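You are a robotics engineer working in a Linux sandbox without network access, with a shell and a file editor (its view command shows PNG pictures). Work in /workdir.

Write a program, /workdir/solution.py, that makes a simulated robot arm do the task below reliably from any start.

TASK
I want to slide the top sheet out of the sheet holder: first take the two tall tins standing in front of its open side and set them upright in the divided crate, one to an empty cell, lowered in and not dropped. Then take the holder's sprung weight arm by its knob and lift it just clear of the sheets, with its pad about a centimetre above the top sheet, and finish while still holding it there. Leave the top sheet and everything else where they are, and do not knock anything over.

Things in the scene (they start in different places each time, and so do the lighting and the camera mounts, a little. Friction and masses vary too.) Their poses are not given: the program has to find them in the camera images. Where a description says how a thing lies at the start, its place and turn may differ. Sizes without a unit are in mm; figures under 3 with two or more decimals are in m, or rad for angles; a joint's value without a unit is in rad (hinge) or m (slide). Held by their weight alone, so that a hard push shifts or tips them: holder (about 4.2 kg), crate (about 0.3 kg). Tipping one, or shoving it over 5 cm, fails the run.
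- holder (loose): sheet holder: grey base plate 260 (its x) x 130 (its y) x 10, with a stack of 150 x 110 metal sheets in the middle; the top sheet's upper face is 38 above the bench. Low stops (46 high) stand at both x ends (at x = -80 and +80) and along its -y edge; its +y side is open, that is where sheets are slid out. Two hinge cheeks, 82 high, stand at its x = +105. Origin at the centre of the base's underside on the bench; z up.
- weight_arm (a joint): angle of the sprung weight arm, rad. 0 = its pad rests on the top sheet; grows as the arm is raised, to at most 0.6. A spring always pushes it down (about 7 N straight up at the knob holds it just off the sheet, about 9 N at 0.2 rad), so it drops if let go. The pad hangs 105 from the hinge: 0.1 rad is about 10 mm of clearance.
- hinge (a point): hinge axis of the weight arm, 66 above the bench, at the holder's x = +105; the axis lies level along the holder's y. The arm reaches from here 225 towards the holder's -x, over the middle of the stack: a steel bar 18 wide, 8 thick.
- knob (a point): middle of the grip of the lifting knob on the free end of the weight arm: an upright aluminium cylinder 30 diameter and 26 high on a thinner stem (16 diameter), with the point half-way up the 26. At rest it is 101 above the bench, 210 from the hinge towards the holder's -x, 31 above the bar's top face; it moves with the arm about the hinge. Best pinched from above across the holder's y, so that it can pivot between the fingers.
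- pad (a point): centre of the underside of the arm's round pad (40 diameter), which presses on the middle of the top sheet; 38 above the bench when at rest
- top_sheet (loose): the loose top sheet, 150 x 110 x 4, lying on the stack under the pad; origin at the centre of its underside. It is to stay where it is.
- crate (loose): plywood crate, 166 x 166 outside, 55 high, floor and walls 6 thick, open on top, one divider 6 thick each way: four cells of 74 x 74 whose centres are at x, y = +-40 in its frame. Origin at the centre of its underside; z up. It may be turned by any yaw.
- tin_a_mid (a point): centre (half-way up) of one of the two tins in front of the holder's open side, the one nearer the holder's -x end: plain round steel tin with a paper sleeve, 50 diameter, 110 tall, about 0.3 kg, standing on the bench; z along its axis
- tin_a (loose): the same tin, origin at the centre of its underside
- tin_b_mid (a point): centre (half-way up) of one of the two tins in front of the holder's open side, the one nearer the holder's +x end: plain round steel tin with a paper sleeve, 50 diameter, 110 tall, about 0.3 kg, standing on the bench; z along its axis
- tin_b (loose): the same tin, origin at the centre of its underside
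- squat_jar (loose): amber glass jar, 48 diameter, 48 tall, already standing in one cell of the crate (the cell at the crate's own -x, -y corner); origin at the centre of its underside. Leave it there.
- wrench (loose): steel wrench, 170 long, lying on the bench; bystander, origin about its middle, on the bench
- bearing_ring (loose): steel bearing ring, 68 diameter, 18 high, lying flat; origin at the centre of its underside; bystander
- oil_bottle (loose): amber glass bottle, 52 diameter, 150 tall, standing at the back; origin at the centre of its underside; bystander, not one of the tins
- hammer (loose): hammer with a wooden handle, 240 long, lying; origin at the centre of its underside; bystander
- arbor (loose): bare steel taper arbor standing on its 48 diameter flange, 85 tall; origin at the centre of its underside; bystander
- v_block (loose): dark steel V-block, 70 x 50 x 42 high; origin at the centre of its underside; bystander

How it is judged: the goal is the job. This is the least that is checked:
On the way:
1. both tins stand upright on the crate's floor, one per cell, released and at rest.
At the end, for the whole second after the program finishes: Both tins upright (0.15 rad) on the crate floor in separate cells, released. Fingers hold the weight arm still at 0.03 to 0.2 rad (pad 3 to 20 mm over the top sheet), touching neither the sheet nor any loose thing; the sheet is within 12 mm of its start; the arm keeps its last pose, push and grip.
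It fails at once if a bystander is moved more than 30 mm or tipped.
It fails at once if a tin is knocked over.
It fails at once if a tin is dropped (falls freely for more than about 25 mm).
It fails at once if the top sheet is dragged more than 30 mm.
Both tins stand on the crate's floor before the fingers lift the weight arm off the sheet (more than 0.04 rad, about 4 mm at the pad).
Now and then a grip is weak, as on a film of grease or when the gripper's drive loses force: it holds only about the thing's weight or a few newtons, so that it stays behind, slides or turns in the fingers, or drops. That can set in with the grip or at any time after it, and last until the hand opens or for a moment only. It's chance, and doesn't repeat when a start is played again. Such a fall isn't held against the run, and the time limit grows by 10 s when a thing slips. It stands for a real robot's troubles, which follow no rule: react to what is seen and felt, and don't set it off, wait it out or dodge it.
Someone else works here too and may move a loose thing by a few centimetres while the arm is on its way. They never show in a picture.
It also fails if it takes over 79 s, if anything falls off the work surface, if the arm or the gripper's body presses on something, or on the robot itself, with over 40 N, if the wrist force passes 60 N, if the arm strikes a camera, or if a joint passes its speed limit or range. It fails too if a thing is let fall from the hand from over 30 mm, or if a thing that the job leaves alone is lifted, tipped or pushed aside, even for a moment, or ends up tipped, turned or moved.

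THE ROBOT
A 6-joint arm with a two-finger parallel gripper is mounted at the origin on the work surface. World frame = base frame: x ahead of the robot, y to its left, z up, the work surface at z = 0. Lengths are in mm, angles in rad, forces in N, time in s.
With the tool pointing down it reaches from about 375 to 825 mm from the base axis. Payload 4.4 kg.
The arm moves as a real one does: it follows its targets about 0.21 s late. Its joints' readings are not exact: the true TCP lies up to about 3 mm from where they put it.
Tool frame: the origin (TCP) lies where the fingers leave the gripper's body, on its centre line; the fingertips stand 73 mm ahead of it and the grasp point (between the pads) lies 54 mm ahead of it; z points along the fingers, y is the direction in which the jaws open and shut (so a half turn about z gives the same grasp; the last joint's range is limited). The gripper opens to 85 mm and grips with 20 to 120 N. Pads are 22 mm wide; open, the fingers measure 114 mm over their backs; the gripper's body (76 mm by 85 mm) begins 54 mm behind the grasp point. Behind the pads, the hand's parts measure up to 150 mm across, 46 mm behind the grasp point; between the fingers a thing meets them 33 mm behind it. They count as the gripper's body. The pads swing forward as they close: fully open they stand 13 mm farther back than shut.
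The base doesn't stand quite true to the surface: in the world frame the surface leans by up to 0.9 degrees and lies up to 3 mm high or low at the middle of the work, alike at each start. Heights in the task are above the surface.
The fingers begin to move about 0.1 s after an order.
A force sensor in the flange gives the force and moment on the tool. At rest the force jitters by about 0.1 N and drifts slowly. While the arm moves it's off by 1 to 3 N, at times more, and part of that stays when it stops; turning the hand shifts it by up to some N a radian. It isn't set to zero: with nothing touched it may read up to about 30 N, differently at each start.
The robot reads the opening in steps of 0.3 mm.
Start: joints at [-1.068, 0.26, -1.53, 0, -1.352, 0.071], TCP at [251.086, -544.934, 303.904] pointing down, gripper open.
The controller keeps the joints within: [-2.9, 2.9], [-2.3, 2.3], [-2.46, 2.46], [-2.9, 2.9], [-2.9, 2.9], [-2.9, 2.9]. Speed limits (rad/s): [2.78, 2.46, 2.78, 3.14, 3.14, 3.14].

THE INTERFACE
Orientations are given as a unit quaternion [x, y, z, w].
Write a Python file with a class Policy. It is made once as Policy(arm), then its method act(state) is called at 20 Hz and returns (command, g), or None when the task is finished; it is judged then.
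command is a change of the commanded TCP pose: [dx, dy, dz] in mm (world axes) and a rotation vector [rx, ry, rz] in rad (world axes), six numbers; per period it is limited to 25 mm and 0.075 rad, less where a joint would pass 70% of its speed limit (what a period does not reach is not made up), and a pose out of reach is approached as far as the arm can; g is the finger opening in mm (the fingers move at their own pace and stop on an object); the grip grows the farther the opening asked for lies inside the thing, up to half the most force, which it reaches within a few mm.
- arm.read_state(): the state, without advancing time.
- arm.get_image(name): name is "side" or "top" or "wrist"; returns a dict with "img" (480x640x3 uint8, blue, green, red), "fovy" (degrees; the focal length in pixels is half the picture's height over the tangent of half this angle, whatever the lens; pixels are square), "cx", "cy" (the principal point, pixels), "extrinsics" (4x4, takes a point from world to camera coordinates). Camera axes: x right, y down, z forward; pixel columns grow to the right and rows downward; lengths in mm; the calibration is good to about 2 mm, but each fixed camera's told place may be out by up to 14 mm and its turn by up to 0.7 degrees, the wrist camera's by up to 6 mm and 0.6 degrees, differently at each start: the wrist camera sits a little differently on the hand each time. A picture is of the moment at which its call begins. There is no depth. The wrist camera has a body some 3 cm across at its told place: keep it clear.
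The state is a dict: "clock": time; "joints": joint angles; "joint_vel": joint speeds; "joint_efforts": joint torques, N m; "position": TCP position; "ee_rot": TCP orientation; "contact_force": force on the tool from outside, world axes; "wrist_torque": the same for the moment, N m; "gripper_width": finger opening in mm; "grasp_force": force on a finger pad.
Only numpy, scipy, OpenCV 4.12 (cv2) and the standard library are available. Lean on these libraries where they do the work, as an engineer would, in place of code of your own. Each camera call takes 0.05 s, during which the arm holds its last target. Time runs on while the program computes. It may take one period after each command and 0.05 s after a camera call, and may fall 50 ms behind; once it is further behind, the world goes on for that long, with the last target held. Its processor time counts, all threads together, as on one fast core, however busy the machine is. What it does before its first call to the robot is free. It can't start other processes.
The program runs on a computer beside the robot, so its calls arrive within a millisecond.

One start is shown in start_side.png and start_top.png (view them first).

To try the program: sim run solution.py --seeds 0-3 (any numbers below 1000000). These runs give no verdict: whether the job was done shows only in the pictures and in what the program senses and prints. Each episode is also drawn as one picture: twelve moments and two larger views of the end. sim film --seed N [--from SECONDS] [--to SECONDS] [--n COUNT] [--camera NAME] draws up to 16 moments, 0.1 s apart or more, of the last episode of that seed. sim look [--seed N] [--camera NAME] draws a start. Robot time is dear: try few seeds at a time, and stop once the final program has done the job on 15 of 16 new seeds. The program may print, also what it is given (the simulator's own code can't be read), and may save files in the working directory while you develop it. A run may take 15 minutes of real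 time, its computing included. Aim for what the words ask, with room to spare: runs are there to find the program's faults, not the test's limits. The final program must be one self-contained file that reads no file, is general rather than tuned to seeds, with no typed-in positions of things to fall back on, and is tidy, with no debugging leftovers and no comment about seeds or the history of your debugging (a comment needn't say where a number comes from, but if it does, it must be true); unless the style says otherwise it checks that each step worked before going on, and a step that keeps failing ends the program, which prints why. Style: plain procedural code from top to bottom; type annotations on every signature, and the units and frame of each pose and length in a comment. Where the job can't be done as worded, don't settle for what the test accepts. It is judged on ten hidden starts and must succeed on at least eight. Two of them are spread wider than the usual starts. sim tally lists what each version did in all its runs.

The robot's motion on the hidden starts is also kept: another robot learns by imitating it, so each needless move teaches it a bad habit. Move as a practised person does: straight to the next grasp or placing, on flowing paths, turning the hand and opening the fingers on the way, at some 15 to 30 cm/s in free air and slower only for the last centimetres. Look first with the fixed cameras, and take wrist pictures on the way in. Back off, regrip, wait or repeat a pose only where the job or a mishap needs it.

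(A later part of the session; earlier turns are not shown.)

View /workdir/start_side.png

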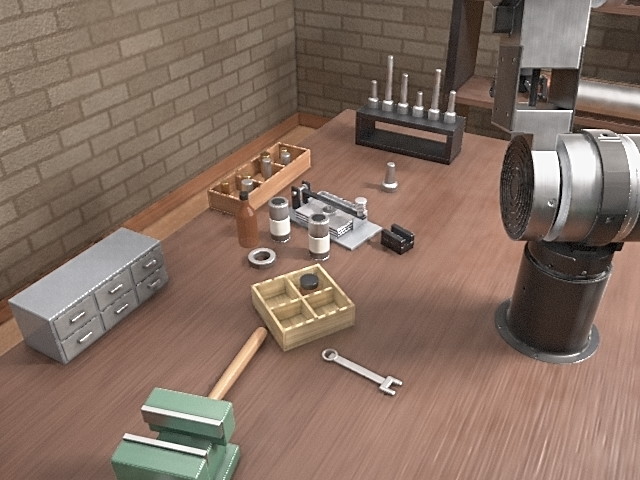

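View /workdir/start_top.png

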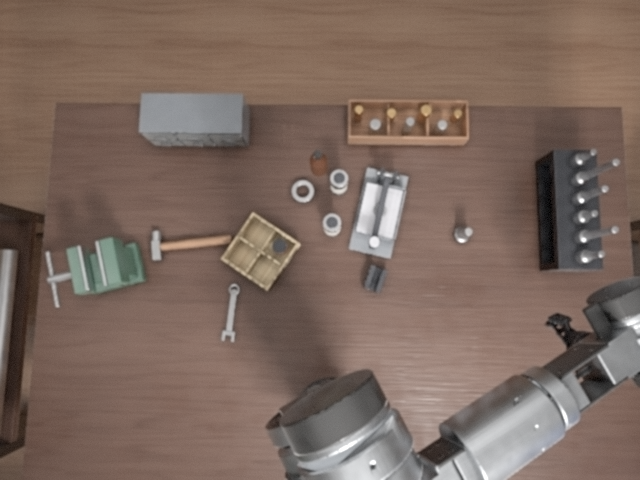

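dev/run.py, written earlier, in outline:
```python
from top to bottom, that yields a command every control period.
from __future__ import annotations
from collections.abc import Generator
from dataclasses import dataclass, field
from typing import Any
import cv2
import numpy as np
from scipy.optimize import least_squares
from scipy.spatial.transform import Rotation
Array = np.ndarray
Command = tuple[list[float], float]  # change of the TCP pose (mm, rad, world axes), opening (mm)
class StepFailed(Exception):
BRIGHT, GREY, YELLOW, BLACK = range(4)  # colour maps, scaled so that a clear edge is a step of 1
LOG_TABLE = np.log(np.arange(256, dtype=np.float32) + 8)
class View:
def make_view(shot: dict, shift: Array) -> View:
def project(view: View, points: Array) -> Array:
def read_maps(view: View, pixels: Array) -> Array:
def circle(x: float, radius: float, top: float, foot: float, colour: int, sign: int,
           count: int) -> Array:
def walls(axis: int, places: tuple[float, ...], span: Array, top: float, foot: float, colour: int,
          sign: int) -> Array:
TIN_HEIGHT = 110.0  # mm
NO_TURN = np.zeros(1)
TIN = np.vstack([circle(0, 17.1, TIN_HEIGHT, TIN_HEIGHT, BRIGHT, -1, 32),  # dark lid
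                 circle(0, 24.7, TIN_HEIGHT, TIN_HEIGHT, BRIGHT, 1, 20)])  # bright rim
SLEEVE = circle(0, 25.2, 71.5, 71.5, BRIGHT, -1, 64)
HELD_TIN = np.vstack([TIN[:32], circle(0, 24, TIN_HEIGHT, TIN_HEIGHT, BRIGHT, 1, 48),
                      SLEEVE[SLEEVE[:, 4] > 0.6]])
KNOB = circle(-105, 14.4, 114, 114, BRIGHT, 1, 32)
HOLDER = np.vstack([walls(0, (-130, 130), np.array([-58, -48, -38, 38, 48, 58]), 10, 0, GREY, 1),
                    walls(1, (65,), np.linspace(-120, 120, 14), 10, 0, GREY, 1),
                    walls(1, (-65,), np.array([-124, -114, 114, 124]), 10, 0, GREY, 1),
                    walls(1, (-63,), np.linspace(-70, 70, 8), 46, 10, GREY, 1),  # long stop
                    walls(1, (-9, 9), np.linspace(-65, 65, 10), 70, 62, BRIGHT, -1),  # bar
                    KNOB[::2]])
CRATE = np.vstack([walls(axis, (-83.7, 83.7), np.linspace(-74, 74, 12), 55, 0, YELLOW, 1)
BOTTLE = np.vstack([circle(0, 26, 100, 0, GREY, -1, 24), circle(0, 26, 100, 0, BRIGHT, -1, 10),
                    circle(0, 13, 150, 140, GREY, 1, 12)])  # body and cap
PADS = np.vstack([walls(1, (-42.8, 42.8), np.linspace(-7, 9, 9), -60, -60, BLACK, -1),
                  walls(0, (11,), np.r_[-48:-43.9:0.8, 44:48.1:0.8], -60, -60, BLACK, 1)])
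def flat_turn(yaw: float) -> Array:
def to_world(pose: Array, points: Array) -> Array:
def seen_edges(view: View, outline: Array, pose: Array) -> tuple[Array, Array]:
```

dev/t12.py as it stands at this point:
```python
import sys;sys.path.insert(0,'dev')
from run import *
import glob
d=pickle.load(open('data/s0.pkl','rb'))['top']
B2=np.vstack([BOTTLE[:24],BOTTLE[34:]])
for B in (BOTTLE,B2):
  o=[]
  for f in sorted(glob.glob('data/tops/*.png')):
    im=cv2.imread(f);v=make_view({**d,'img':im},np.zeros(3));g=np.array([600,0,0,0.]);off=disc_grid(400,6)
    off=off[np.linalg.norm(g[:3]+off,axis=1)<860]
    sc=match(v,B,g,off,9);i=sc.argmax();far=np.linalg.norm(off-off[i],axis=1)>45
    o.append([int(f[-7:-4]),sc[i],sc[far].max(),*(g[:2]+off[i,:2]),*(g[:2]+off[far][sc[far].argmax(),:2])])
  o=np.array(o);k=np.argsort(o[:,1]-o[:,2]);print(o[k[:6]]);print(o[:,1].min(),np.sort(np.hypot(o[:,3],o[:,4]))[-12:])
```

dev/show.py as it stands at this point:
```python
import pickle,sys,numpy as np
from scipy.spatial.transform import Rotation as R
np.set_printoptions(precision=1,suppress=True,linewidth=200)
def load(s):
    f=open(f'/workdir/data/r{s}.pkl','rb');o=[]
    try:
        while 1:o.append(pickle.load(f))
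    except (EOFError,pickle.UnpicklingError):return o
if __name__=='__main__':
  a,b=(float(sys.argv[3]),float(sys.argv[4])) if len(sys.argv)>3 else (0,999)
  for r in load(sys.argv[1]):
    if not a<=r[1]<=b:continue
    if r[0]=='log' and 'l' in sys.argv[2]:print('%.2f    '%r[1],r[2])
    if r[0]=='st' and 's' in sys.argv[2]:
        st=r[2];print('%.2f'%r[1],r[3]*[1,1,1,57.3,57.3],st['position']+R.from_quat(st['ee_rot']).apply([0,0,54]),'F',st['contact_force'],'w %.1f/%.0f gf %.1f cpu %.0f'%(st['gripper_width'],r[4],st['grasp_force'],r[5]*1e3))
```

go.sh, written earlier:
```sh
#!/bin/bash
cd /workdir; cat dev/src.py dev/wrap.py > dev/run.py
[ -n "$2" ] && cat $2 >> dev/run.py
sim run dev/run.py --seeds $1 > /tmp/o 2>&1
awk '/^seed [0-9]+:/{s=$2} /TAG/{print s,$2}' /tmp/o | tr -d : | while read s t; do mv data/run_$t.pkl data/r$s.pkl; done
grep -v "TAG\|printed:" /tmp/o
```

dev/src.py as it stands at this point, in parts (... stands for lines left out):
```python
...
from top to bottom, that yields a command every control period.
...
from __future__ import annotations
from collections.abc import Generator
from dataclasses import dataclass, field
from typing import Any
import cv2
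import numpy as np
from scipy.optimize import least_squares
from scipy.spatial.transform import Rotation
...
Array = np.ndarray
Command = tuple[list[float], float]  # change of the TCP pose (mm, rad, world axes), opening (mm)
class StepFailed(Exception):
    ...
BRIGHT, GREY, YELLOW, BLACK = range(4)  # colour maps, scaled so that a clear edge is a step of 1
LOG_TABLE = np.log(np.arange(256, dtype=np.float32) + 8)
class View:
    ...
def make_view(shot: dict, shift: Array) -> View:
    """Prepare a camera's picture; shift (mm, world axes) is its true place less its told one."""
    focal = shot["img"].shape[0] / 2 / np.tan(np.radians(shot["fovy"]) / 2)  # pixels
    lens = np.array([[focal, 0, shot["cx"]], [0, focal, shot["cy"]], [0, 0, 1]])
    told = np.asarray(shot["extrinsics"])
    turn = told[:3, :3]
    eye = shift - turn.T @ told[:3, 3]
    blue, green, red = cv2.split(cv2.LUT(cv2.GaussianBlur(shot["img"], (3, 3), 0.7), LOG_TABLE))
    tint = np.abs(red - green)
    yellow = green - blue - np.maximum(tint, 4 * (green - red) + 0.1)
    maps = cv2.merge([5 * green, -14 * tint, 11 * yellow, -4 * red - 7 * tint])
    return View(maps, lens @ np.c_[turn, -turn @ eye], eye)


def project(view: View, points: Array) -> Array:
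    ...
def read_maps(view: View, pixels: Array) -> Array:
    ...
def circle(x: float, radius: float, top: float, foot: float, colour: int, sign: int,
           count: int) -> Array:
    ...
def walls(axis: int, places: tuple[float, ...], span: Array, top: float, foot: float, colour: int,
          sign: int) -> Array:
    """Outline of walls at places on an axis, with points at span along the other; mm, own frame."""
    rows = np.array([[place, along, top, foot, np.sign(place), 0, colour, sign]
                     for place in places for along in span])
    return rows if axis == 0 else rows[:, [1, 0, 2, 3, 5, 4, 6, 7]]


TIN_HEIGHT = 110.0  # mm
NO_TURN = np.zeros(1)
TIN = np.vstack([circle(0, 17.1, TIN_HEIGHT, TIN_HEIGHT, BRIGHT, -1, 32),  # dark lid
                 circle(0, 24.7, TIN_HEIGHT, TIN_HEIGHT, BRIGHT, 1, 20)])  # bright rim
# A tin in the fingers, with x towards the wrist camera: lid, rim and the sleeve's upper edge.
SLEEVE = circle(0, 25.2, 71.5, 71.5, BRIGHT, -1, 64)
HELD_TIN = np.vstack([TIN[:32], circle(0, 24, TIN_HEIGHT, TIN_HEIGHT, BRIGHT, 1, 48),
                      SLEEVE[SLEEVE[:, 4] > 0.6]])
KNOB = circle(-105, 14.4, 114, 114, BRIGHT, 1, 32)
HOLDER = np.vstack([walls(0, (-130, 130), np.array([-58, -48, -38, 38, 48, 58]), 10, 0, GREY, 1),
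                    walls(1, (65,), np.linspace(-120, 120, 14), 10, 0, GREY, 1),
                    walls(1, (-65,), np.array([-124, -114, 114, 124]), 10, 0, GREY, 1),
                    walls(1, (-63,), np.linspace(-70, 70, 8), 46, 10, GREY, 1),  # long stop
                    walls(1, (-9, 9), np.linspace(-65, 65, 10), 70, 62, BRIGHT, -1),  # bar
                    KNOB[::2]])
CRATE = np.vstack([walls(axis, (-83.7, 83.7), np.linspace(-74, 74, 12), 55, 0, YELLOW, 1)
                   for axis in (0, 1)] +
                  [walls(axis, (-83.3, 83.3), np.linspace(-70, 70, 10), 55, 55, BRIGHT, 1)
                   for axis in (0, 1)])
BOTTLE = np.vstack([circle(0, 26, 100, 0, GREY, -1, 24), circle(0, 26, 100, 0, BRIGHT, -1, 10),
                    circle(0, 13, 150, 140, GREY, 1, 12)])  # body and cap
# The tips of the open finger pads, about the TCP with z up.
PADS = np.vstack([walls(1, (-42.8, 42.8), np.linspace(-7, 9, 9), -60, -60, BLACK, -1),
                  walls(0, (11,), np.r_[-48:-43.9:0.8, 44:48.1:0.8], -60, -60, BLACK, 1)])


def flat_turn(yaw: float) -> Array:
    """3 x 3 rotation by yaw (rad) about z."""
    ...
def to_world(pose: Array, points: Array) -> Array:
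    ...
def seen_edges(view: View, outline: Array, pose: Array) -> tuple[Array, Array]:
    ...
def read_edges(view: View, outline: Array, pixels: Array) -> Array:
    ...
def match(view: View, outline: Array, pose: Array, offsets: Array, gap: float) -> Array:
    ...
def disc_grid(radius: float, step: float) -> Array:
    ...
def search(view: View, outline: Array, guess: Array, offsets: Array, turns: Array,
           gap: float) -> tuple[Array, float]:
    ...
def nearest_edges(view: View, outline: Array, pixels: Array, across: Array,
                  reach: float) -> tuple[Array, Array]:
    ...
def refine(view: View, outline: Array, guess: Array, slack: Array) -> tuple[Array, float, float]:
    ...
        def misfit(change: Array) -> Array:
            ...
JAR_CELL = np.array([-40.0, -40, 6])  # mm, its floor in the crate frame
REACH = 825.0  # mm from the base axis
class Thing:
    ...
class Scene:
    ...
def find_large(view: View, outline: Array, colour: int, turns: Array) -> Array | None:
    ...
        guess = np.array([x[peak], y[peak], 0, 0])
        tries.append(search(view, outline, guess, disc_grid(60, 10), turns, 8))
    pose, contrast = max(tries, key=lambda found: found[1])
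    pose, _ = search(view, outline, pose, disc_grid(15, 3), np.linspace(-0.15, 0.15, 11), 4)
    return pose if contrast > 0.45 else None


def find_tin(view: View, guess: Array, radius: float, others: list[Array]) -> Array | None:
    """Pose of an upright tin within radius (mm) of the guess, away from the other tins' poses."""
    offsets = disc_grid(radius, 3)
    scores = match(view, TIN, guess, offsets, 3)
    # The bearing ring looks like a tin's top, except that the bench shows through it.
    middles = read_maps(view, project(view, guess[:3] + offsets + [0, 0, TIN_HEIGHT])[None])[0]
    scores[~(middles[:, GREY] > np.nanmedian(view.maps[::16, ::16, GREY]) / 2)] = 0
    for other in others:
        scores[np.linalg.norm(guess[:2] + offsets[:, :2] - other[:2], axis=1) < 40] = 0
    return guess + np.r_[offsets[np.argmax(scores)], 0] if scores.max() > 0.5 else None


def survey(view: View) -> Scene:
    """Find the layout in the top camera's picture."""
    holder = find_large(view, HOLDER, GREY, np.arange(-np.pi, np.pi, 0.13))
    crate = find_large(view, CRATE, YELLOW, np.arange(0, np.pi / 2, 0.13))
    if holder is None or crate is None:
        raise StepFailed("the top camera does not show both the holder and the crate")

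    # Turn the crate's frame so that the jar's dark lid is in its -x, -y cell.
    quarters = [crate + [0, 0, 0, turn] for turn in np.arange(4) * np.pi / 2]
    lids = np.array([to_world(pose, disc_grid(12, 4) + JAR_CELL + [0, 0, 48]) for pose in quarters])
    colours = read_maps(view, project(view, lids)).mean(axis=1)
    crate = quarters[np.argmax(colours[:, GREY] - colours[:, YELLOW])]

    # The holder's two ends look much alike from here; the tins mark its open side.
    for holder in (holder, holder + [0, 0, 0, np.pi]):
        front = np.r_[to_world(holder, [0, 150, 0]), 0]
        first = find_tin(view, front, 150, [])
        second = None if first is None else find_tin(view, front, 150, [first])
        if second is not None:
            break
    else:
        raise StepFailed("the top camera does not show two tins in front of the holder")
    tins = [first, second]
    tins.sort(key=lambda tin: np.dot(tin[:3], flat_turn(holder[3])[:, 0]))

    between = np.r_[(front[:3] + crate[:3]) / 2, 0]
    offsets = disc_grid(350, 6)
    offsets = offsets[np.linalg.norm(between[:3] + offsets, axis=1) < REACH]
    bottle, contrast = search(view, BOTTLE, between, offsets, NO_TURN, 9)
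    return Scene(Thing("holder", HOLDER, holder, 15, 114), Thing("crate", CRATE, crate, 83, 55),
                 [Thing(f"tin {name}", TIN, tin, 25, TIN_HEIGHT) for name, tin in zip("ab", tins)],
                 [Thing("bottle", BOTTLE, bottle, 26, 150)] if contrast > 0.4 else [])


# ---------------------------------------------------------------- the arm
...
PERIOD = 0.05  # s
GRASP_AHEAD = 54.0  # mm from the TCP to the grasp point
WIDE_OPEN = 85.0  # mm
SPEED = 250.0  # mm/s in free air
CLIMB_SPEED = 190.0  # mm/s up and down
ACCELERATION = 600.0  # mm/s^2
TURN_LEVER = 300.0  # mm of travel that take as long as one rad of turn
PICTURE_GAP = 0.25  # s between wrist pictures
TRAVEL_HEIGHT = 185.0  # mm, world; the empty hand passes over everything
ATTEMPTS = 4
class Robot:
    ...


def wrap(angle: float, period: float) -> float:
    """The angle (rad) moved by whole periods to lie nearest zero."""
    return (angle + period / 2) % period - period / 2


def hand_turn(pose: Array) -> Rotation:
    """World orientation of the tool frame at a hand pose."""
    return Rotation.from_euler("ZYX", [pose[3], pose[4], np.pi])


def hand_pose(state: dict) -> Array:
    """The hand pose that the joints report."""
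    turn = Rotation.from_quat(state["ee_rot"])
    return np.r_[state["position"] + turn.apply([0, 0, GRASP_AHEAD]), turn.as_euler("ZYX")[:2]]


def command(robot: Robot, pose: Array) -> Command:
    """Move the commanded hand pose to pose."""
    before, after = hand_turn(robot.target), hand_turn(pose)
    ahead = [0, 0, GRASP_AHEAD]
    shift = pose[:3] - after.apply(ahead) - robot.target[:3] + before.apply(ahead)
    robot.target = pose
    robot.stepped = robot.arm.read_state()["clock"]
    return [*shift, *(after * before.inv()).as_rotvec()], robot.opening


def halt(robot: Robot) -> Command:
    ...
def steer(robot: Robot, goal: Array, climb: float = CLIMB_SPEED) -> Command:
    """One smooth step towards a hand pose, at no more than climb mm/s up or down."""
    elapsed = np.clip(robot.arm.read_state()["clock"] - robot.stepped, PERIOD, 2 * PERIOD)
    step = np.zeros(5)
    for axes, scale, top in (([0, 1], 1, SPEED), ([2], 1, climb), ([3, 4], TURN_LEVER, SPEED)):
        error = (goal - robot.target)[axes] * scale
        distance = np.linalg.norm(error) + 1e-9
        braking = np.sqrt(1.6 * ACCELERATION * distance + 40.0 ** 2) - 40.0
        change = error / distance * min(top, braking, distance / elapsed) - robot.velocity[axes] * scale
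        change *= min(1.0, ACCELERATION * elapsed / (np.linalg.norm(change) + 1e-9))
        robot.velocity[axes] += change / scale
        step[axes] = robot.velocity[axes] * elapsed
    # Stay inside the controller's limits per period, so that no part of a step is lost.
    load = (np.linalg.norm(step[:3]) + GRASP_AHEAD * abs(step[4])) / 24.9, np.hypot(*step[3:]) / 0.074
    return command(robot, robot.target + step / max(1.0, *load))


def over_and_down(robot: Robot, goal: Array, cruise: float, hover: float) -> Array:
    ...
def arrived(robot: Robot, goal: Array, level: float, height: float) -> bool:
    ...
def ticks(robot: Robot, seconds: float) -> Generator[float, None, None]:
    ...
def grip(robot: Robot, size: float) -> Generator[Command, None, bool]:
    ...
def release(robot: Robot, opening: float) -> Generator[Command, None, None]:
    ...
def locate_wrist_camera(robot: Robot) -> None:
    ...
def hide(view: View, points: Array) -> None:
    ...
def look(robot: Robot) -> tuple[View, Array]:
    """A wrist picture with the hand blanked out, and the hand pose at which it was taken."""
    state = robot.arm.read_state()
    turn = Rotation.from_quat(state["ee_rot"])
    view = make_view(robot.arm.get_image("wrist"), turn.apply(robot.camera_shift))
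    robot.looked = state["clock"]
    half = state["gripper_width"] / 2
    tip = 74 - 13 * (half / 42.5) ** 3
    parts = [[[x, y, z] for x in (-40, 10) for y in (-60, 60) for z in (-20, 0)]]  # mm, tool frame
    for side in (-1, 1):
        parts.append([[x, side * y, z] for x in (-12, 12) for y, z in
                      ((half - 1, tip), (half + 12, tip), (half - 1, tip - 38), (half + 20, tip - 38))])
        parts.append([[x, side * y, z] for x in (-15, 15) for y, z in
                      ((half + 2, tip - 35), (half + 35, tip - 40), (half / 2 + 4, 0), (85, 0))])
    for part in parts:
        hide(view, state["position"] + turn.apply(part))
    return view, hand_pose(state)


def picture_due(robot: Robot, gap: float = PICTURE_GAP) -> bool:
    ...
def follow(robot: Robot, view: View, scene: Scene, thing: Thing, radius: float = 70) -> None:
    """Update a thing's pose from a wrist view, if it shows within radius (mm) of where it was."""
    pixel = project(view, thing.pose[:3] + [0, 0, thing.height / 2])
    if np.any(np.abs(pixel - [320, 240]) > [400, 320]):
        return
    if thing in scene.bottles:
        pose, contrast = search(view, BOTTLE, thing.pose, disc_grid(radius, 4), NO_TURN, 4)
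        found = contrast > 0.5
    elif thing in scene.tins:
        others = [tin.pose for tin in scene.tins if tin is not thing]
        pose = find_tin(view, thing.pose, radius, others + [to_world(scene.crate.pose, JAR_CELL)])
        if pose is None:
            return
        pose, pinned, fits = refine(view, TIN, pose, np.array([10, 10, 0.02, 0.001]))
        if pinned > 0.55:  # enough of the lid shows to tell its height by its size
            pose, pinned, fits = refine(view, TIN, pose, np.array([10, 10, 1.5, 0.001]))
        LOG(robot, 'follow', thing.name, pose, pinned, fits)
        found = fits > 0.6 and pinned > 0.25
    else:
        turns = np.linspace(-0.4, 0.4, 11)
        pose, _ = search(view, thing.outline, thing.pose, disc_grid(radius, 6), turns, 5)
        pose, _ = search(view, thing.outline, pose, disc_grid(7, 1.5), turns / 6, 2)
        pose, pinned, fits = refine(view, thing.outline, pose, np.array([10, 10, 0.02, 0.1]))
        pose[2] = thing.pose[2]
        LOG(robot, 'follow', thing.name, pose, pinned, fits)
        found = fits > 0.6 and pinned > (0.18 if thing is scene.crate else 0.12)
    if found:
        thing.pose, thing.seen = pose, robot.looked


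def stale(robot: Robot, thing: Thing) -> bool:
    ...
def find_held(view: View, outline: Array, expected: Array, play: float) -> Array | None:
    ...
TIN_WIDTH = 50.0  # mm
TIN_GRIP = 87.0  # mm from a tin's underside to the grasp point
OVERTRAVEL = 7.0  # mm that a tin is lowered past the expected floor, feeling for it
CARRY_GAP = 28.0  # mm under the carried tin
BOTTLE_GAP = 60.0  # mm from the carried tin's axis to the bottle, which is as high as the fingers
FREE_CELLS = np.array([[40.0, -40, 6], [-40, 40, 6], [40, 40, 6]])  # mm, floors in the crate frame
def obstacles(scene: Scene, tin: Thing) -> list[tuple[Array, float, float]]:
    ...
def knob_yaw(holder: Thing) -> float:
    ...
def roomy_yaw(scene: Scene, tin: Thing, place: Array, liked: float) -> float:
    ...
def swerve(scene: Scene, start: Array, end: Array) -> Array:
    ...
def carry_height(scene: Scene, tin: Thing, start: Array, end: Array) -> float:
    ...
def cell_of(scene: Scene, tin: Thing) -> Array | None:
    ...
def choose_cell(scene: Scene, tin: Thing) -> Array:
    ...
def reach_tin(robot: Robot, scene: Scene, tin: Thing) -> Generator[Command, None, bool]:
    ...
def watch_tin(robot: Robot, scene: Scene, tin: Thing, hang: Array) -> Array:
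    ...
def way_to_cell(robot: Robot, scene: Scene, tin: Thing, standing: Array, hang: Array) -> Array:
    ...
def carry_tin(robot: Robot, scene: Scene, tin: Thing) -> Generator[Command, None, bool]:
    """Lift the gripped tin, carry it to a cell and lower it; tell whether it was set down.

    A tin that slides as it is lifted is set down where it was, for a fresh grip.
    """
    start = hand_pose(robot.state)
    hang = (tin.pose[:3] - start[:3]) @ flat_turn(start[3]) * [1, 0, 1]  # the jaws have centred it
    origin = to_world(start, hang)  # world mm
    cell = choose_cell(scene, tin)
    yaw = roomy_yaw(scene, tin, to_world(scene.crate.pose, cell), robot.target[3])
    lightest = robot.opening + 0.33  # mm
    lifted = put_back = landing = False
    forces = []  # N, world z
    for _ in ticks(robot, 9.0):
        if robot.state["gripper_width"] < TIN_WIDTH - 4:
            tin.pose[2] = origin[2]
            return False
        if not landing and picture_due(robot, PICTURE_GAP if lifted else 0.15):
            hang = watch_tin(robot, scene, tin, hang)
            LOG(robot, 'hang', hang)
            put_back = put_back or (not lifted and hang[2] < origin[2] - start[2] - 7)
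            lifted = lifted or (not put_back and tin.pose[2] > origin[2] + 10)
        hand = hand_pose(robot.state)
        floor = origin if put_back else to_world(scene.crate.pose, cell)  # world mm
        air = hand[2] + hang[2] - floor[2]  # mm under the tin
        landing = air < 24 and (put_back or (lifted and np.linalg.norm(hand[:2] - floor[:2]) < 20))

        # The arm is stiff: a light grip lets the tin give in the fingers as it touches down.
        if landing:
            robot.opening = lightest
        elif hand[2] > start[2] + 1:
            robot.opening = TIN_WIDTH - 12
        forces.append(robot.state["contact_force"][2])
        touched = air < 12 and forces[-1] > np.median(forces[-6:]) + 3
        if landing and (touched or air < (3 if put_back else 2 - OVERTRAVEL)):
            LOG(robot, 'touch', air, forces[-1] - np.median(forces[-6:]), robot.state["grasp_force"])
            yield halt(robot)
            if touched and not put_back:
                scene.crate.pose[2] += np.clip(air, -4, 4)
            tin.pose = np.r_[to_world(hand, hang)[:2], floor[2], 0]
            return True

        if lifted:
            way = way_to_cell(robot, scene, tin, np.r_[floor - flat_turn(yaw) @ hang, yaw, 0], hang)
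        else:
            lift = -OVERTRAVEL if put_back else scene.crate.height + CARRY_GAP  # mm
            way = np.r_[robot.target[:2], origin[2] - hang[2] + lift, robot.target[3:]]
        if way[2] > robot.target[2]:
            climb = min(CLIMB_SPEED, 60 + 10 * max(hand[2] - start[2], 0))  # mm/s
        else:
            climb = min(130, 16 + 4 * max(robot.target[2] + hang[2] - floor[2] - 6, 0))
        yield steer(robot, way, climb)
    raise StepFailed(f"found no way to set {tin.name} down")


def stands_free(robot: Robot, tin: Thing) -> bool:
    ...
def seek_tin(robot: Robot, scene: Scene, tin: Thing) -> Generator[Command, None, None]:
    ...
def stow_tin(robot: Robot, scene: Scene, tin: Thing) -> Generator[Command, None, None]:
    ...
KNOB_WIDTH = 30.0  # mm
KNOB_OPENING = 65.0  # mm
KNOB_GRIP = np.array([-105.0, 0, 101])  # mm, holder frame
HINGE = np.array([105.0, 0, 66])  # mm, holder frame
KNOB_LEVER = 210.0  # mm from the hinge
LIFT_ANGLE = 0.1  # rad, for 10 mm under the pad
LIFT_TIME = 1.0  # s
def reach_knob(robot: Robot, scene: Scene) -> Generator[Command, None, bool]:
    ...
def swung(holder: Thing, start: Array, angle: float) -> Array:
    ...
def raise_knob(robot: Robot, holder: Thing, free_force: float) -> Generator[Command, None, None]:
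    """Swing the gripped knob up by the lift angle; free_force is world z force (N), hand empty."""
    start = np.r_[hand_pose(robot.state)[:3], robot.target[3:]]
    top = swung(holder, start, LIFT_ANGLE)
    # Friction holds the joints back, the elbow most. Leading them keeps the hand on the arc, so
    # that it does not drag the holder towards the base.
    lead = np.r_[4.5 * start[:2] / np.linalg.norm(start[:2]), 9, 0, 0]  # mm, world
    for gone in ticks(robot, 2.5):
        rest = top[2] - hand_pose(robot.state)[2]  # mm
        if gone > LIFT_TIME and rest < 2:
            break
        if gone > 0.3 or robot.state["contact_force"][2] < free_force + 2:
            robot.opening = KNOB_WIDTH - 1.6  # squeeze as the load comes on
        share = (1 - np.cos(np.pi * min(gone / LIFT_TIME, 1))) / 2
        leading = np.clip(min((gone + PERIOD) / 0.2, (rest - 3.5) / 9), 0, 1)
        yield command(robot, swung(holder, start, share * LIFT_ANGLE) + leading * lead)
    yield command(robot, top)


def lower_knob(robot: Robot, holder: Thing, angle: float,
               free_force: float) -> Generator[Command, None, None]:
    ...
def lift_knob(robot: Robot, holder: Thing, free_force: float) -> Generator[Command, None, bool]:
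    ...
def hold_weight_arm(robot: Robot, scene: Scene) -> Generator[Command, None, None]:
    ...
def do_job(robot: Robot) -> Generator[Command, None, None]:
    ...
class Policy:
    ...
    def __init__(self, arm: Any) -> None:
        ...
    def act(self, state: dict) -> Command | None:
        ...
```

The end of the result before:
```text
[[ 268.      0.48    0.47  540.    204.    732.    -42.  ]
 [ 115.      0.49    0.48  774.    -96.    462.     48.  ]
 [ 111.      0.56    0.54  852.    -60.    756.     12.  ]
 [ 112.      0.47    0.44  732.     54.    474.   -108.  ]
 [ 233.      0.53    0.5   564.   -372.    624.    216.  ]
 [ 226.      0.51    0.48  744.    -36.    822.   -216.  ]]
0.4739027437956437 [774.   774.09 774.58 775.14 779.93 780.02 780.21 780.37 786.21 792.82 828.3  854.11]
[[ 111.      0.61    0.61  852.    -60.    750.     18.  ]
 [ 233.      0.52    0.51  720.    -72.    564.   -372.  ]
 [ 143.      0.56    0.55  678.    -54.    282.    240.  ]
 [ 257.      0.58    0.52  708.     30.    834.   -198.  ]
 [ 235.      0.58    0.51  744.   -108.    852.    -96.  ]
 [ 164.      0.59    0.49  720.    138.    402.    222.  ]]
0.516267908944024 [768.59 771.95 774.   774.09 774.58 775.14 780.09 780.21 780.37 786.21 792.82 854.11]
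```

```bash
cd /workdir && cat > dev/t12.py <<'E'
import sys;sys.path.insert(0,'dev')
from run import *
import glob
d=pickle.load(open('data/s0.pkl','rb'))['top']
B2=np.vstack([BOTTLE[:24],BOTTLE[34:]])
rng=np.random.default_rng(0)
for dim in (0,1):
 for wgt in (0,.3):
  B=B2;o=[]
  for f in sorted(glob.glob('data/tops/*.png')):
    im=cv2.imread(f)
    if dim: im=np.clip(im*.33+rng.normal(0,3.5,im.shape[:2])[...,None]+rng.normal(0,1.5,im.shape),0,255).astype(np.uint8)
    v=make_view({**d,'img':im},np.zeros(3));g=np.array([600,0,0,0.]);off=disc_grid(400,6)
    off=off[np.linalg.norm(g[:3]+off,axis=1)<825]
    sc=match(v,B,g,off,9)
    m=read_maps(v,project(v,g[:3]+off+[0,0,50])[None])[0][:,GREY]/np.median(v.maps[::16,::16,GREY])
    sc=sc+wgt*np.clip(m-1,-1,1)
    i=sc.argmax();far=np.linalg.norm(off-off[i],axis=1)>45
    o.append([int(f[-7:-4]),sc[i],sc[far].max(),*(g[:2]+off[i,:2]),*(g[:2]+off[far][sc[far].argmax(),:2]),m[i],m[far][sc[far].argmax()]])
  o=np.array(o);k=np.argsort(o[:,1]-o[:,2]);print(o[k[:5]]);print(o[:,1].min(),np.sort(o[:,7])[:8],np.median(o[:,7]))
E
python3 dev/t12.py
```

```text
[[ 233.      0.52    0.51  720.    -72.    564.   -372.      1.76    1.12]
 [ 143.      0.56    0.55  678.    -54.    282.    240.      1.63    1.28]
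 [ 164.      0.59    0.49  720.    138.    402.    222.      1.92    1.13]
 [ 257.      0.58    0.48  708.     30.    366.    264.      1.71    1.15]
 [ 245.      0.57    0.43  702.    144.    480.    252.      1.51    0.62]]
0.516267908944024 [1.48 1.49 1.51 1.53 1.54 1.56 1.57 1.57] 1.8023865222930908
[[143.     0.75   0.63 678.   -48.   282.   240.     1.67   1.28]
 [233.     0.74   0.57 720.   -72.   624.   216.     1.76   1.43]
 [224.     0.94   0.73 732.   162.   678.   120.     1.78   1.93]
 [255.     0.98   0.75 708.    90.   462.   354.     1.9    1.97]
 [267.     0.98   0.74 654.   -24.   816.   -96.     2.     2.08]]
0.7271804097625945 [1.48 1.49 1.51 1.53 1.54 1.56 1.57 1.57] 1.8057763576507568
[[ 108.      0.53    0.5   756.     48.    702.   -186.      1.67    1.13]
 [ 233.      0.49    0.45  720.    -78.    624.    216.      1.69    1.5 ]
 [ 192.      0.6     0.57  744.    -66.    540.   -222.      1.91    1.  ]
 [ 164.      0.56    0.52  714.    132.    402.    222.      1.79    1.34]
 [ 114.      0.55    0.51  690.    138.    462.   -204.      1.59    0.91]]
0.4870288305812412 [1.12 1.42 1.46 1.49 1.49 1.5  1.51 1.51] 1.847983181476593
[[ 194.      0.69    0.65  696.    126.    330.    210.      1.61    1.46]
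 [ 233.      0.64    0.56  720.    -72.    558.   -372.      1.87    1.29]
 [ 224.      0.84    0.74  732.    168.    678.    120.      1.89    2.08]
 [ 257.      0.7     0.6   720.     36.    390.    288.      1.73    1.31]
 [ 143.      0.75    0.58  678.    -48.    282.    240.      1.63    1.27]]
0.6365709106127422 [1.41 1.48 1.49 1.51 1.55 1.56 1.58 1.6 ] 1.8948394060134888
```

```bash
cd /workdir && python3 - <<'E'
import re
s=open('dev/src.py').read()
def R(a,b,n=1):
    global s
    assert s.count(a)==n,(a,s.count(a))
    s=s.replace(a,b)
R('''BOTTLE = np.vstack([circle(0, 26, 100, 0, GREY, -1, 24), circle(0, 26, 100, 0, BRIGHT, -1, 10),
                    circle(0, 13, 150, 140, GREY, 1, 12)])  # body and cap
''','''BOTTLE = np.vstack([circle(0, 26, 100, 0, GREY, -1, 24),  # amber body
                    circle(0, 13, 150, 140, GREY, 1, 12)])  # cap
''')
R('''def find_tin(view''','''def tint(view: View, points: Array) -> Array:
    """How far from grey the picture is at points (n x 3, world mm); 1 is as much as the bench."""
    bench = np.nanmedian(view.maps[::16, ::16, GREY])
    return read_maps(view, project(view, points)[None])[0, :, GREY] / bench


def find_tin(view''')
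R('''    middles = read_maps(view, project(view, guess[:3] + offsets + [0, 0, TIN_HEIGHT])[None])[0]
    scores[~(middles[:, GREY] > np.nanmedian(view.maps[::16, ::16, GREY]) / 2)] = 0
''','''    scores[~(tint(view, guess[:3] + offsets + [0, 0, TIN_HEIGHT]) < 0.5)] = 0
''')
R('''def survey(view''','''def find_bottle(view: View, guess: Array, radius: float, gap: float) -> Array | None:
    """Pose of the bottle within radius (mm) of the guess and in reach; gap (mm) is as in match."""
    offsets = disc_grid(radius, gap * 2 / 3)
    places = guess[:3] + offsets
    scores = match(view, BOTTLE, guess, offsets, gap)
    scores[~(tint(view, places + [0, 0, 50]) > 1.35) | (np.linalg.norm(places, axis=1) > REACH)] = 0
    return guess + np.r_[offsets[np.argmax(scores)], 0] if scores.max() > 0.45 else None


def survey(view''')
R('''    between = np.r_[(front[:3] + crate[:3]) / 2, 0]
    offsets = disc_grid(350, 6)
    offsets = offsets[np.linalg.norm(between[:3] + offsets, axis=1) < REACH]
    bottle, contrast = search(view, BOTTLE, between, offsets, NO_TURN, 9)
''','''    bottle = find_bottle(view, np.r_[(front[:3] + crate[:3]) / 2, 0], 350, 9)
''')
R('''[Thing("bottle", BOTTLE, bottle, 26, 150)] if contrast > 0.4 else [])''','''[] if bottle is None else [Thing("bottle", BOTTLE, bottle, 26, 150)])''')
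R('''        pose, contrast = search(view, BOTTLE, thing.pose, disc_grid(radius, 4), NO_TURN, 4)
        found = contrast > 0.5
''','''        pose = find_bottle(view, thing.pose, radius, 5)
        LOG(robot, 'bottle', pose)
        found = pose is not None
''')
R('''    tint = np.abs(red - green)
    yellow = green - blue - np.maximum(tint, 4 * (green - red) + 0.1)
    maps = cv2.merge([5 * green, -14 * tint, 11 * yellow, -4 * red - 7 * tint])''','''    off_grey = np.abs(red - green)
    yellow = green - blue - np.maximum(off_grey, 4 * (green - red) + 0.1)
    maps = cv2.merge([5 * green, -14 * off_grey, 11 * yellow, -4 * red - 7 * off_grey])''')
open('dev/src.py','w').write(s)
E
cat dev/src.py dev/wrap.py > dev/run.py
cat > dev/t13.py <<'E'
import sys;sys.path.insert(0,'dev')
from run import *
from show import load
class A:
    def __init__(s,v):s.v=v
    def read_state(s):return s.v[4]
    def get_image(s,n):return s.v[3]
for s in (5,13,15,16,18,19,21,23,24,25,26,27,28,29):
    ps=[r for r in load(s) if r[0]=='pic'];S=survey(make_view(ps[0][3],np.zeros(3)));b=S.bottles[0]
    r=Robot(A(ps[1]),None,np.zeros(5));locate_wrist_camera(r);o=[]
    for p in ps[2:]:
        if p[4]['gripper_width']>80 and hand_pose(p[4])[2]>150:
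            r.arm=A(p);v,h=look(r);q=find_bottle(v,b.pose,50,5)
            if q is not None:o.append(tuple((q-b.pose)[:2].astype(int).tolist()))
    print(s,o)
E
python3 dev/t13.py; python3 dev/t10.py
```

```text
5 [(10, 0), (13, 0)]
13 [(-16, -16), (-13, -16), (-10, -16)]
15 [(6, -3), (6, -3)]
16 [(20, 13), (23, 10), (20, 6), (23, 6), (23, 6)]
18 [(3, -3), (6, -3)]
19 [(0, -13), (0, -16), (3, -16), (0, -16)]
21 [(-10, -13), (-13, -13), (-10, -13), (-6, -13)]
23 [(0, 13), (3, 10)]
24 [(16, -20)]
25 []
26 [(20, -10), (20, -10)]
27 [(-6, 3), (-3, 0)]
28 [(13, -23), (13, -23), (13, -23), (10, -20), (10, -23), (13, -23)]
29 [(6, 0), (10, 0)]
data/tops/140.png dim differs [ 0.    3.    1.81  1.81 14.17] 1 1
data/tops/233.png dim differs [  6.     0.     1.42   1.58 288.42] 1 1
hx [(175, 467), (257, 467), (151, 480), (113, 657), (201, 661), (171, 666)]
hy [(203, -357), (129, -333), (176, -330), (256, -73), (184, -67), (150, -54)]
hyaw [(151, -49), (175, -36), (224, -34), (222, 31), (212, 39), (269, 39)]
cx [(202, 430), (193, 430), (159, 437), (181, 577), (155, 586), (269, 597)]
cy [(170, 103), (133, 110), (144, 113), (106, 343), (209, 360), (194, 377)]
rb [(194, 561), (126, 563), (129, 568), (155, 735), (208, 735), (104, 754)]
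ra [(173, 437), (244, 439), (194, 443), (231, 613), (104, 620), (155, 622)]
rc [(202, 453), (162, 462), (108, 462), (240, 637), (181, 641), (269, 648)]
bottle [(111, 59), (153, 67), (256, 67), (257, 281), (180, 299), (224, 302)]
bright [(106, 98), (181, 99), (122, 99), (241, 123), (119, 123), (226, 127)]
```

```bash
cd /workdir && python3 - <<'E'
import sys;sys.path.insert(0,'dev')
from show import load
from scipy.spatial.transform import Rotation as R
for s in (5,13,15,16,18,19,21,23,24,25,26,27,28,29):
    S=[r for r in load(s) if r[0]=='st'];print(s,R.from_quat(S[0][2]['ee_rot']).apply([0,0,1]).round(4),S[0][2]['position'])
E
grep -n "\[4\]\|3:\]\|, 0\]$\|pitch\|zeros(5)\|\[3, 4\]\|3, 4\]" dev/src.py
```

```text
5 [-0.  0. -1.] [ 251.  -544.7  303.3]
13 [-0.  0. -1.] [ 251.  -544.7  303.3]
15 [-0.  0. -1.] [ 251.  -544.7  303.3]
16 [-0.  0. -1.] [ 251.  -544.7  303.3]
18 [-0.  0. -1.] [ 251.  -544.7  303.3]
19 [-0.  0. -1.] [ 251.  -544.7  303.3]
21 [-0.  0. -1.] [ 251.  -544.7  303.3]
23 [-0.  0. -1.] [ 251.  -544.7  303.3]
24 [-0.  0. -1.] [ 251.  -544.7  303.3]
25 [-0.  0. -1.] [ 251.  -544.7  303.3]
26 [-0.  0. -1.] [ 251.  -544.7  303.3]
27 [-0.  0. -1.] [ 251.  -544.7  303.3]
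28 [-0.  0. -1.] [ 251.  -544.7  303.3]
29 [-0.  0. -1.] [ 251.  -544.7  303.3]
301:        front = np.r_[to_world(holder, [0, 150, 0]), 0]
318:# A hand pose is [x, y, z, yaw, pitch]: the grasp point in world mm, the heading of the tool's x
339:    velocity: Array = field(default_factory=lambda: np.zeros(5))  # of the target, mm/s and rad/s
353:    return Rotation.from_euler("ZYX", [pose[3], pose[4], np.pi])
376:    return command(robot, np.r_[robot.target[:2], height, robot.target[3:]])
382:    step = np.zeros(5)
383:    for axes, scale, top in (([0, 1], 1, SPEED), ([2], 1, climb), ([3, 4], TURN_LEVER, SPEED)):
392:    load = (np.linalg.norm(step[:3]) + GRASP_AHEAD * abs(step[4])) / 24.9, np.hypot(*step[3:]) / 0.074
402:    away = np.linalg.norm(goal[:2] - here[:2]) + 60 * np.linalg.norm(goal[3:] - here[3:])  # mm
411:        way[[0, 1, 3, 4]] = here[[0, 1, 3, 4]]
647:        goal = np.r_[tin.pose[:3] + [0, 0, TIN_GRIP], yaw, 0]
666:        tin.pose = np.r_[to_world(hand, hang), 0]
672:            other.pose = np.r_[to_world(scene.crate.pose, cell), 0]
681:    goal = np.r_[swerve(scene, robot.target, standing), standing[2] - OVERTRAVEL, standing[3:]]
728:            tin.pose = np.r_[to_world(hand, hang)[:2], floor[2], 0]
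735:            way = np.r_[robot.target[:2], origin[2] - hang[2] + lift, robot.target[3:]]
756:    goal = np.r_[tin.pose[:2], TRAVEL_HEIGHT + 50, robot.target[3], 0]
815:        goal = np.r_[to_world(holder.pose, KNOB_GRIP), knob_yaw(holder), 0]
828:    return np.r_[hinge + turn.apply(start[:3] - hinge), start[3:]]
833:    start = np.r_[hand_pose(robot.state)[:3], robot.target[3:]]
878:            expected = resting + np.r_[hand[:3] - start[:3] + lean, 0]
```

```bash
cd /workdir && python3 - <<'E'
s=open('dev/src.py').read()
def R(a,b,n=1):
    global s
    assert s.count(a)==n,(a,s.count(a))
    s=s.replace(a,b)
R('''# A hand pose is [x, y, z, yaw, pitch]: the grasp point in world mm, the heading of the tool's x
# axis in rad, and the turn about the jaws' axis in rad (0 with the fingers pointing down).
''','''# A hand pose is [x, y, z, yaw]: the grasp point in world mm and the heading of the tool's x axis
# in rad. The fingers point down throughout, as they do at the start.
''')
R("np.zeros(5)","np.zeros(4)",2)
R('''def hand_turn(pose: Array) -> Rotation:
    """World orientation of the tool frame at a hand pose."""
    return Rotation.from_euler("ZYX", [pose[3], pose[4], np.pi])


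''','')
R('turn.as_euler("ZYX")[:2]]','turn.as_euler("ZYX")[0]]')
R('''    before, after = hand_turn(robot.target), hand_turn(pose)
    ahead = [0, 0, GRASP_AHEAD]
    shift = pose[:3] - after.apply(ahead) - robot.target[:3] + before.apply(ahead)
    robot.target = pose
    robot.stepped = robot.arm.read_state()["clock"]
    return [*shift, *(after * before.inv()).as_rotvec()], robot.opening
''','''    dx, dy, dz, turn = pose - robot.target
    robot.target = pose
    robot.stepped = robot.arm.read_state()["clock"]
    return [dx, dy, dz, 0.0, 0.0, turn], robot.opening
''')
R('''np.r_[robot.target[:2], height, robot.target[3:]]''','''np.r_[robot.target[:2], height, robot.target[3]]''')
R("([3, 4], TURN_LEVER","([3], TURN_LEVER")
R('''        change = error / distance * min(top, braking, distance / elapsed) - robot.velocity[axes] * scale
''','''        wanted = error / distance * min(top, braking, distance / elapsed)  # mm/s
        change = wanted - robot.velocity[axes] * scale
''')
R('''    load = (np.linalg.norm(step[:3]) + GRASP_AHEAD * abs(step[4])) / 24.9, np.hypot(*step[3:]) / 0.074
    return command(robot, robot.target + step / max(1.0, *load))
''','''    excess = max(1.0, np.linalg.norm(step[:3]) / 24.9, abs(step[3]) / 0.074)
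    return command(robot, robot.target + step / excess)
''')
R("60 * np.linalg.norm(goal[3:] - here[3:])","60 * abs(goal[3] - here[3])")
R("way[[0, 1, 3, 4]] = here[[0, 1, 3, 4]]","way[[0, 1, 3]] = here[[0, 1, 3]]")
R("[0, 0, TIN_GRIP], yaw, 0]","[0, 0, TIN_GRIP], yaw]")
R("OVERTRAVEL, standing[3:]]","OVERTRAVEL, standing[3]]")
R("np.r_[floor - flat_turn(yaw) @ hang, yaw, 0]","np.r_[floor - flat_turn(yaw) @ hang, yaw]")
R("+ lift, robot.target[3:]]","+ lift, robot.target[3]]")
R("TRAVEL_HEIGHT + 50, robot.target[3], 0]","TRAVEL_HEIGHT + 50, robot.target[3]]")
R("knob_yaw(holder), 0]","knob_yaw(holder)]")
R("hinge), start[3:]]","hinge), start[3]]")
R("hand_pose(robot.state)[:3], robot.target[3:]]","hand_pose(robot.state)[:3], robot.target[3]]")
R("np.linalg.norm(start[:2]), 9, 0, 0]","np.linalg.norm(start[:2]), 9, 0]")
R('''    tip = 74 - 13 * (half / 42.5) ** 3
    parts = [[[x, y, z] for x in (-40, 10) for y in (-60, 60) for z in (-20, 0)]]  # mm, tool frame
    for side in (-1, 1):
        parts.append([[x, side * y, z] for x in (-12, 12) for y, z in
                      ((half - 1, tip), (half + 12, tip), (half - 1, tip - 38), (half + 20, tip - 38))])
        parts.append([[x, side * y, z] for x in (-15, 15) for y, z in
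                      ((half + 2, tip - 35), (half + 35, tip - 40), (half / 2 + 4, 0), (85, 0))])
''','''    # The body, then each finger and its linkage: corners in mm in the tool frame.
    tip = 74 - 13 * (half / 42.5) ** 3
    finger = ((half - 1, tip), (half + 12, tip), (half - 1, tip - 38), (half + 20, tip - 38))
    linkage = ((half + 2, tip - 35), (half + 35, tip - 40), (half / 2 + 4, 0), (85, 0))
    parts = [[[x, y, z] for x in (-40, 10) for y in (-60, 60) for z in (-20, 0)]]
    for side in (-1, 1):
        parts.append([[x, side * y, z] for x in (-12, 12) for y, z in finger])
        parts.append([[x, side * y, z] for x in (-15, 15) for y, z in linkage])
''')
R('''    half = state["gripper_width"] / 2
    # The body, then each finger and its linkage: corners in mm in the tool frame.
''','''    # The body, then each finger and its linkage: corners in mm in the tool frame.
    half = state["gripper_width"] / 2
''')
open('dev/src.py','w').write(s)
E
dev/go.sh 111,151,269,194,104 && python3 dev/sum.py 111 151 269 194 104
```

```text
seed 111: ran (21.37 s, 0.12 s of it while the program computed)
  peaks (forces smoothed over 0.04 s; joint_speed as a share of its limit): {'wrist_N': 15.72, 'joint_speed': 0.31}
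    Done: both tins stand in the crate and the weight arm is held clear of the sheets.
seed 151: ran (24.27 s, 0.12 s of it while the program computed)
  peaks (forces smoothed over 0.04 s; joint_speed as a share of its limit): {'wrist_N': 32.42, 'joint_speed': 0.21}
    Done: both tins stand in the crate and the weight arm is held clear of the sheets.
seed 269: ran (22.37 s, 0.12 s of it while the program computed)
  peaks (forces smoothed over 0.04 s; joint_speed as a share of its limit): {'wrist_N': 18.31, 'joint_speed': 0.19}
    Done: both tins stand in the crate and the weight arm is held clear of the sheets.
seed 194: ran (22.05 s, 0.15 s of it while the program computed)
  peaks (forces smoothed over 0.04 s; joint_speed as a share of its limit): {'wrist_N': 16.08, 'joint_speed': 0.31}
    Done: both tins stand in the crate and the weight arm is held clear of the sheets.
seed 104: ran (21.97 s, 0.12 s of it while the program computed)
  peaks (forces smoothed over 0.04 s; joint_speed as a share of its limit): {'wrist_N': 23.38, 'joint_speed': 0.3}
    Done: both tins stand in the crate and the weight arm is held clear of the sheets.
seed 104 drawn, picture: /workdir/pics/film_87_104.png
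seed 111 drawn, picture: /workdir/pics/film_87_111.png
seed 151 drawn, picture: /workdir/pics/film_87_151.png
seed 194 drawn, picture: /workdir/pics/film_87_194.png
seed 269 drawn, picture: /workdir/pics/film_87_269.png
5 run
== seed 111 maxcpu 52
  7.72 touch 0.06 19.35 8.07
  14.78 touch -1.78 17.78 8.18
  20.02 hold shift [ 0.44 -0.7   0.    0.01]
  wrist-top {'holder': [4.0, 17.0], 'tin a': [-0.0, 13.0], 'crate': [-2.0, 17.0], 'tin b': [1.0, 20.0]}
  knob: max lateral 12.2 down 7.4 end [  6.1   1.9 -12.5] gf 32
  hang range ['-89.3', '-88.1'] held misses 0
  dips []
== seed 151 maxcpu 62
  7.53 touch 1.41 35.76 14.77
  16.07 touch -0.03 20.73 8.29
  22.68 hold 0.00 8.63 [ 2.7  -3.47 18.52 -0.  ] 0.00 True
  22.93 hold 0.00 8.66 [ 2.7  -3.5  18.53 -0.  ] 0.00 True
  22.93 hold shift [-0.59 -0.53 -0.   -0.  ]
  wrist-top {'holder': [6.0, -4.0], 'tin a': [9.0, -8.0], 'tin b': [8.0, -9.0], 'crate': [10.0, -7.0]}
  knob: max lateral 10.3 down 8.9 end [-2.7  8.2 -9.8] gf 33
  hang range ['-89.8', '-89.2'] held misses 2
  dips [(13.47, 48), (13.53, 26)]
== seed 269 maxcpu 52
  8.32 touch -3.16 16.60 7.71
  15.07 touch 0.87 9.30 8.12
  21.02 hold shift [-1.54 -1.8   0.    0.  ]
  wrist-top {'tin a': [2.0, -8.0], 'holder': [3.0, -4.0], 'crate': [5.0, -4.0], 'tin b': [0.0, -3.0]}
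  knob: max lateral 14.4 down 8.8 end [ -5.5  -5.7 -10.1] gf 31
  hang range ['-89.9', '-88.5'] held misses 0
  dips [(4.57, 42)]
== seed 194 maxcpu 52
  8.25 touch -1.93 18.03 7.96
  15.35 touch -1.66 16.82 8.11
  20.70 hold shift [ 0.22 -1.51  0.    0.01]
  wrist-top {'holder': [10.0, 3.0], 'tin a': [10.0, 10.0], 'crate': [13.0, 9.0], 'tin b': [7.0, 7.0]}
  knob: max lateral 8.1 down 6.1 end [-4.7  2.3 -9.9] gf 31
  hang range ['-89.3', '-87.8'] held misses 0
  dips []
== seed 104 maxcpu 50
  7.72 touch 0.67 22.16 9.23
  15.32 touch -2.13 4.22 7.79
  20.62 hold shift [-0.04 -0.65 -0.    0.  ]
  wrist-top {'holder': [14.0, -16.0], 'tin a': [17.0, -12.0], 'crate': [17.0, -8.0], 'tin b': [17.0, -9.0]}
  knob: max lateral 10.0 down 6.9 end [ -1.8   3.5 -10.9] gf 32
  hang range ['-89.6', '-88.4'] held misses 0
  dips []
```

View /workdir/pics/film_87_111.png

```bash
cd /workdir && sim tally | tail -2; python3 dev/show.py 151 l 13 23 | cut -c1-150 | grep -v follow | tail -60
```

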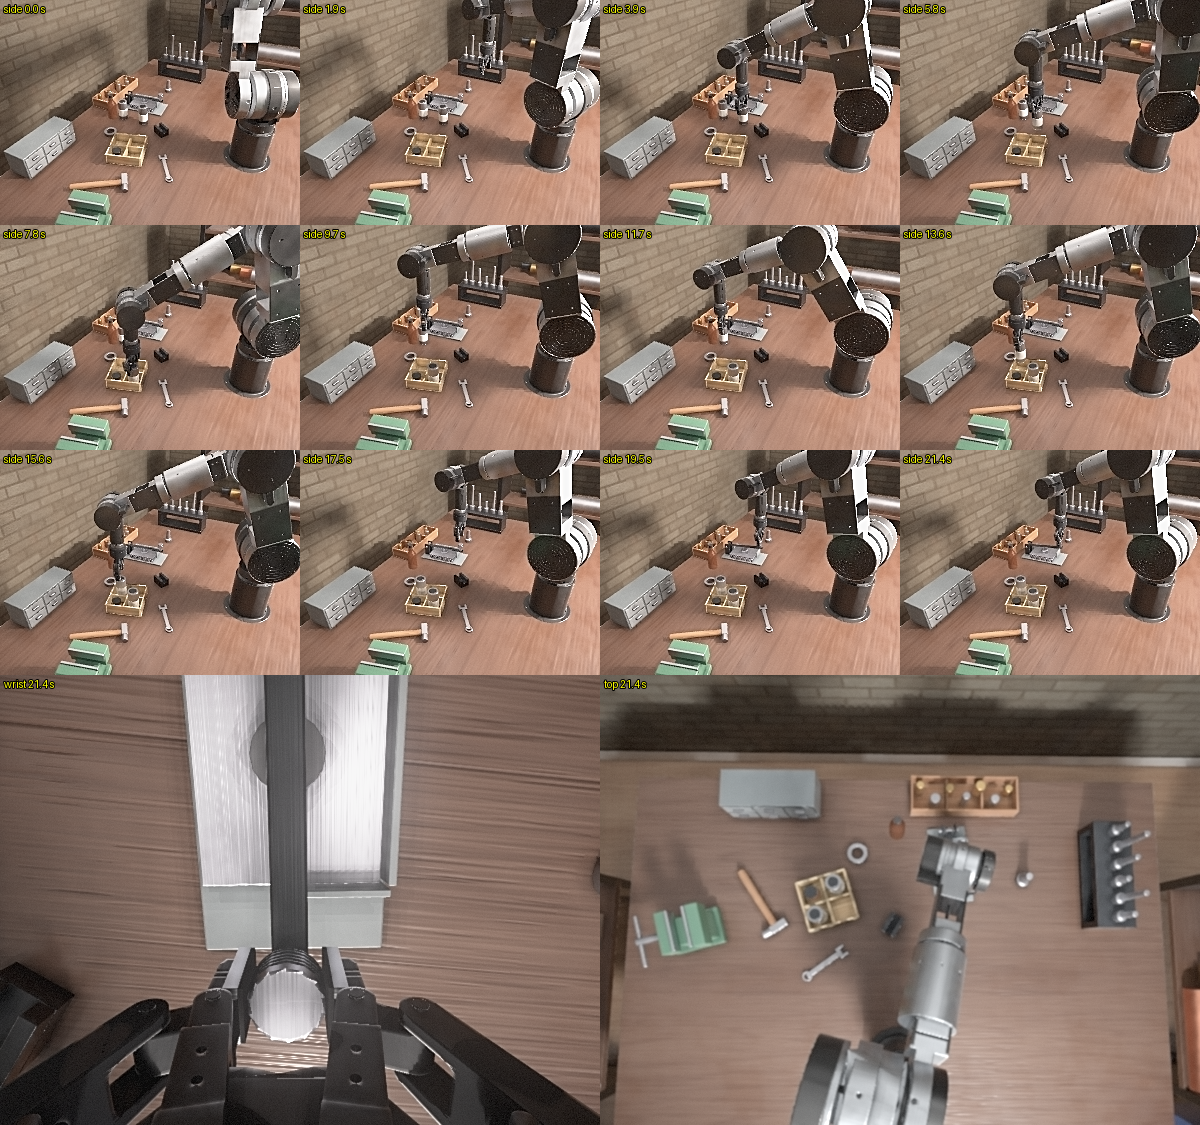

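```text
version 14, dev/run.py: 5 runs, on seeds 104,111,151,194,269; peak wrist force 32 N, highest fall 0 mm, largest shift of a thing to be left alone 2 mm
The program as it stands hasn't run.
13.07     held [ 0.87 -1.31  1.6  -0.  ] 0.35 0.86
13.07     hang [ -0.92  -0.   -89.81]
13.32     held [ 0.9  -1.3   1.69 -0.  ] 0.37 0.88
13.32     hang [ -0.92  -0.   -89.81]
13.57     held [ 0.91 -1.34 -0.52  0.  ] 0.42 0.93
13.57     hang [ -0.92  -0.   -89.81]
13.82     held [ 0.97 -1.39 -0.3  -0.  ] 0.39 0.89
13.82     hang [ -0.92  -0.   -89.81]
14.07     held [ 0.93 -1.4  -0.36  0.  ] 0.39 0.88
14.07     hang [ -0.92  -0.   -89.81]
14.32     held [ 0.94 -1.32 -0.49 -0.  ] 0.39 0.88
14.32     hang [ -0.92  -0.   -89.81]
14.57     held [ 0.93 -1.34 -0.49 -0.  ] 0.42 0.93
14.57     hang [ -0.92  -0.   -89.81]
14.82     held [ 0.9  -1.42 -0.47  0.  ] 0.42 0.91
14.82     hang [ -0.92  -0.   -89.81]
15.07     held [ 0.88 -1.39 -0.57  0.  ] 0.40 0.88
15.07     hang [ -0.92  -0.   -89.81]
15.32     held [ 1.04 -1.47 -0.38 -0.  ] 0.41 0.90
15.32     hang [ -0.92  -0.   -89.81]
16.07     touch -0.03 20.73 8.29
16.32     held [ 1.82 -0.75  0.    0.  ] 0.65 0.89
17.77     knob [0. 0. 0. 0.] 0.00
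18.02     knob [0. 0. 0. 0.] 0.00
18.27     knob [ 0.36 -2.16 -0.    0.  ] 0.50
18.52     knob [ 0.74 -0.13 -0.   -0.  ] 0.69
18.77     knob [ 0.5  -0.01 -0.   -0.  ] 0.94
19.02     knob [ 0.61 -0.31 -0.   -0.  ] 0.93
19.27     knob [ 0.88 -0.44  0.   -0.  ] 0.63
19.52     knob [ 1.09 -0.51  0.   -0.  ] 0.50
20.12     held [ 0.    0.    0.57 -0.  ] 0.15 0.56
22.68     held [ -0.    -0.   -12.39   0.  ] 0.06 0.41
22.68     hold 0.00 8.63 [ 2.7  -3.47 18.52 -0.  ] 0.00 True
22.93     held [  0.    -0.   -12.35   0.  ] 0.06 0.41
22.93     hold 0.00 8.66 [ 2.7  -3.5  18.53 -0.  ] 0.00 True
22.93     hold shift [-0.59 -0.53 -0.   -0.  ]
```

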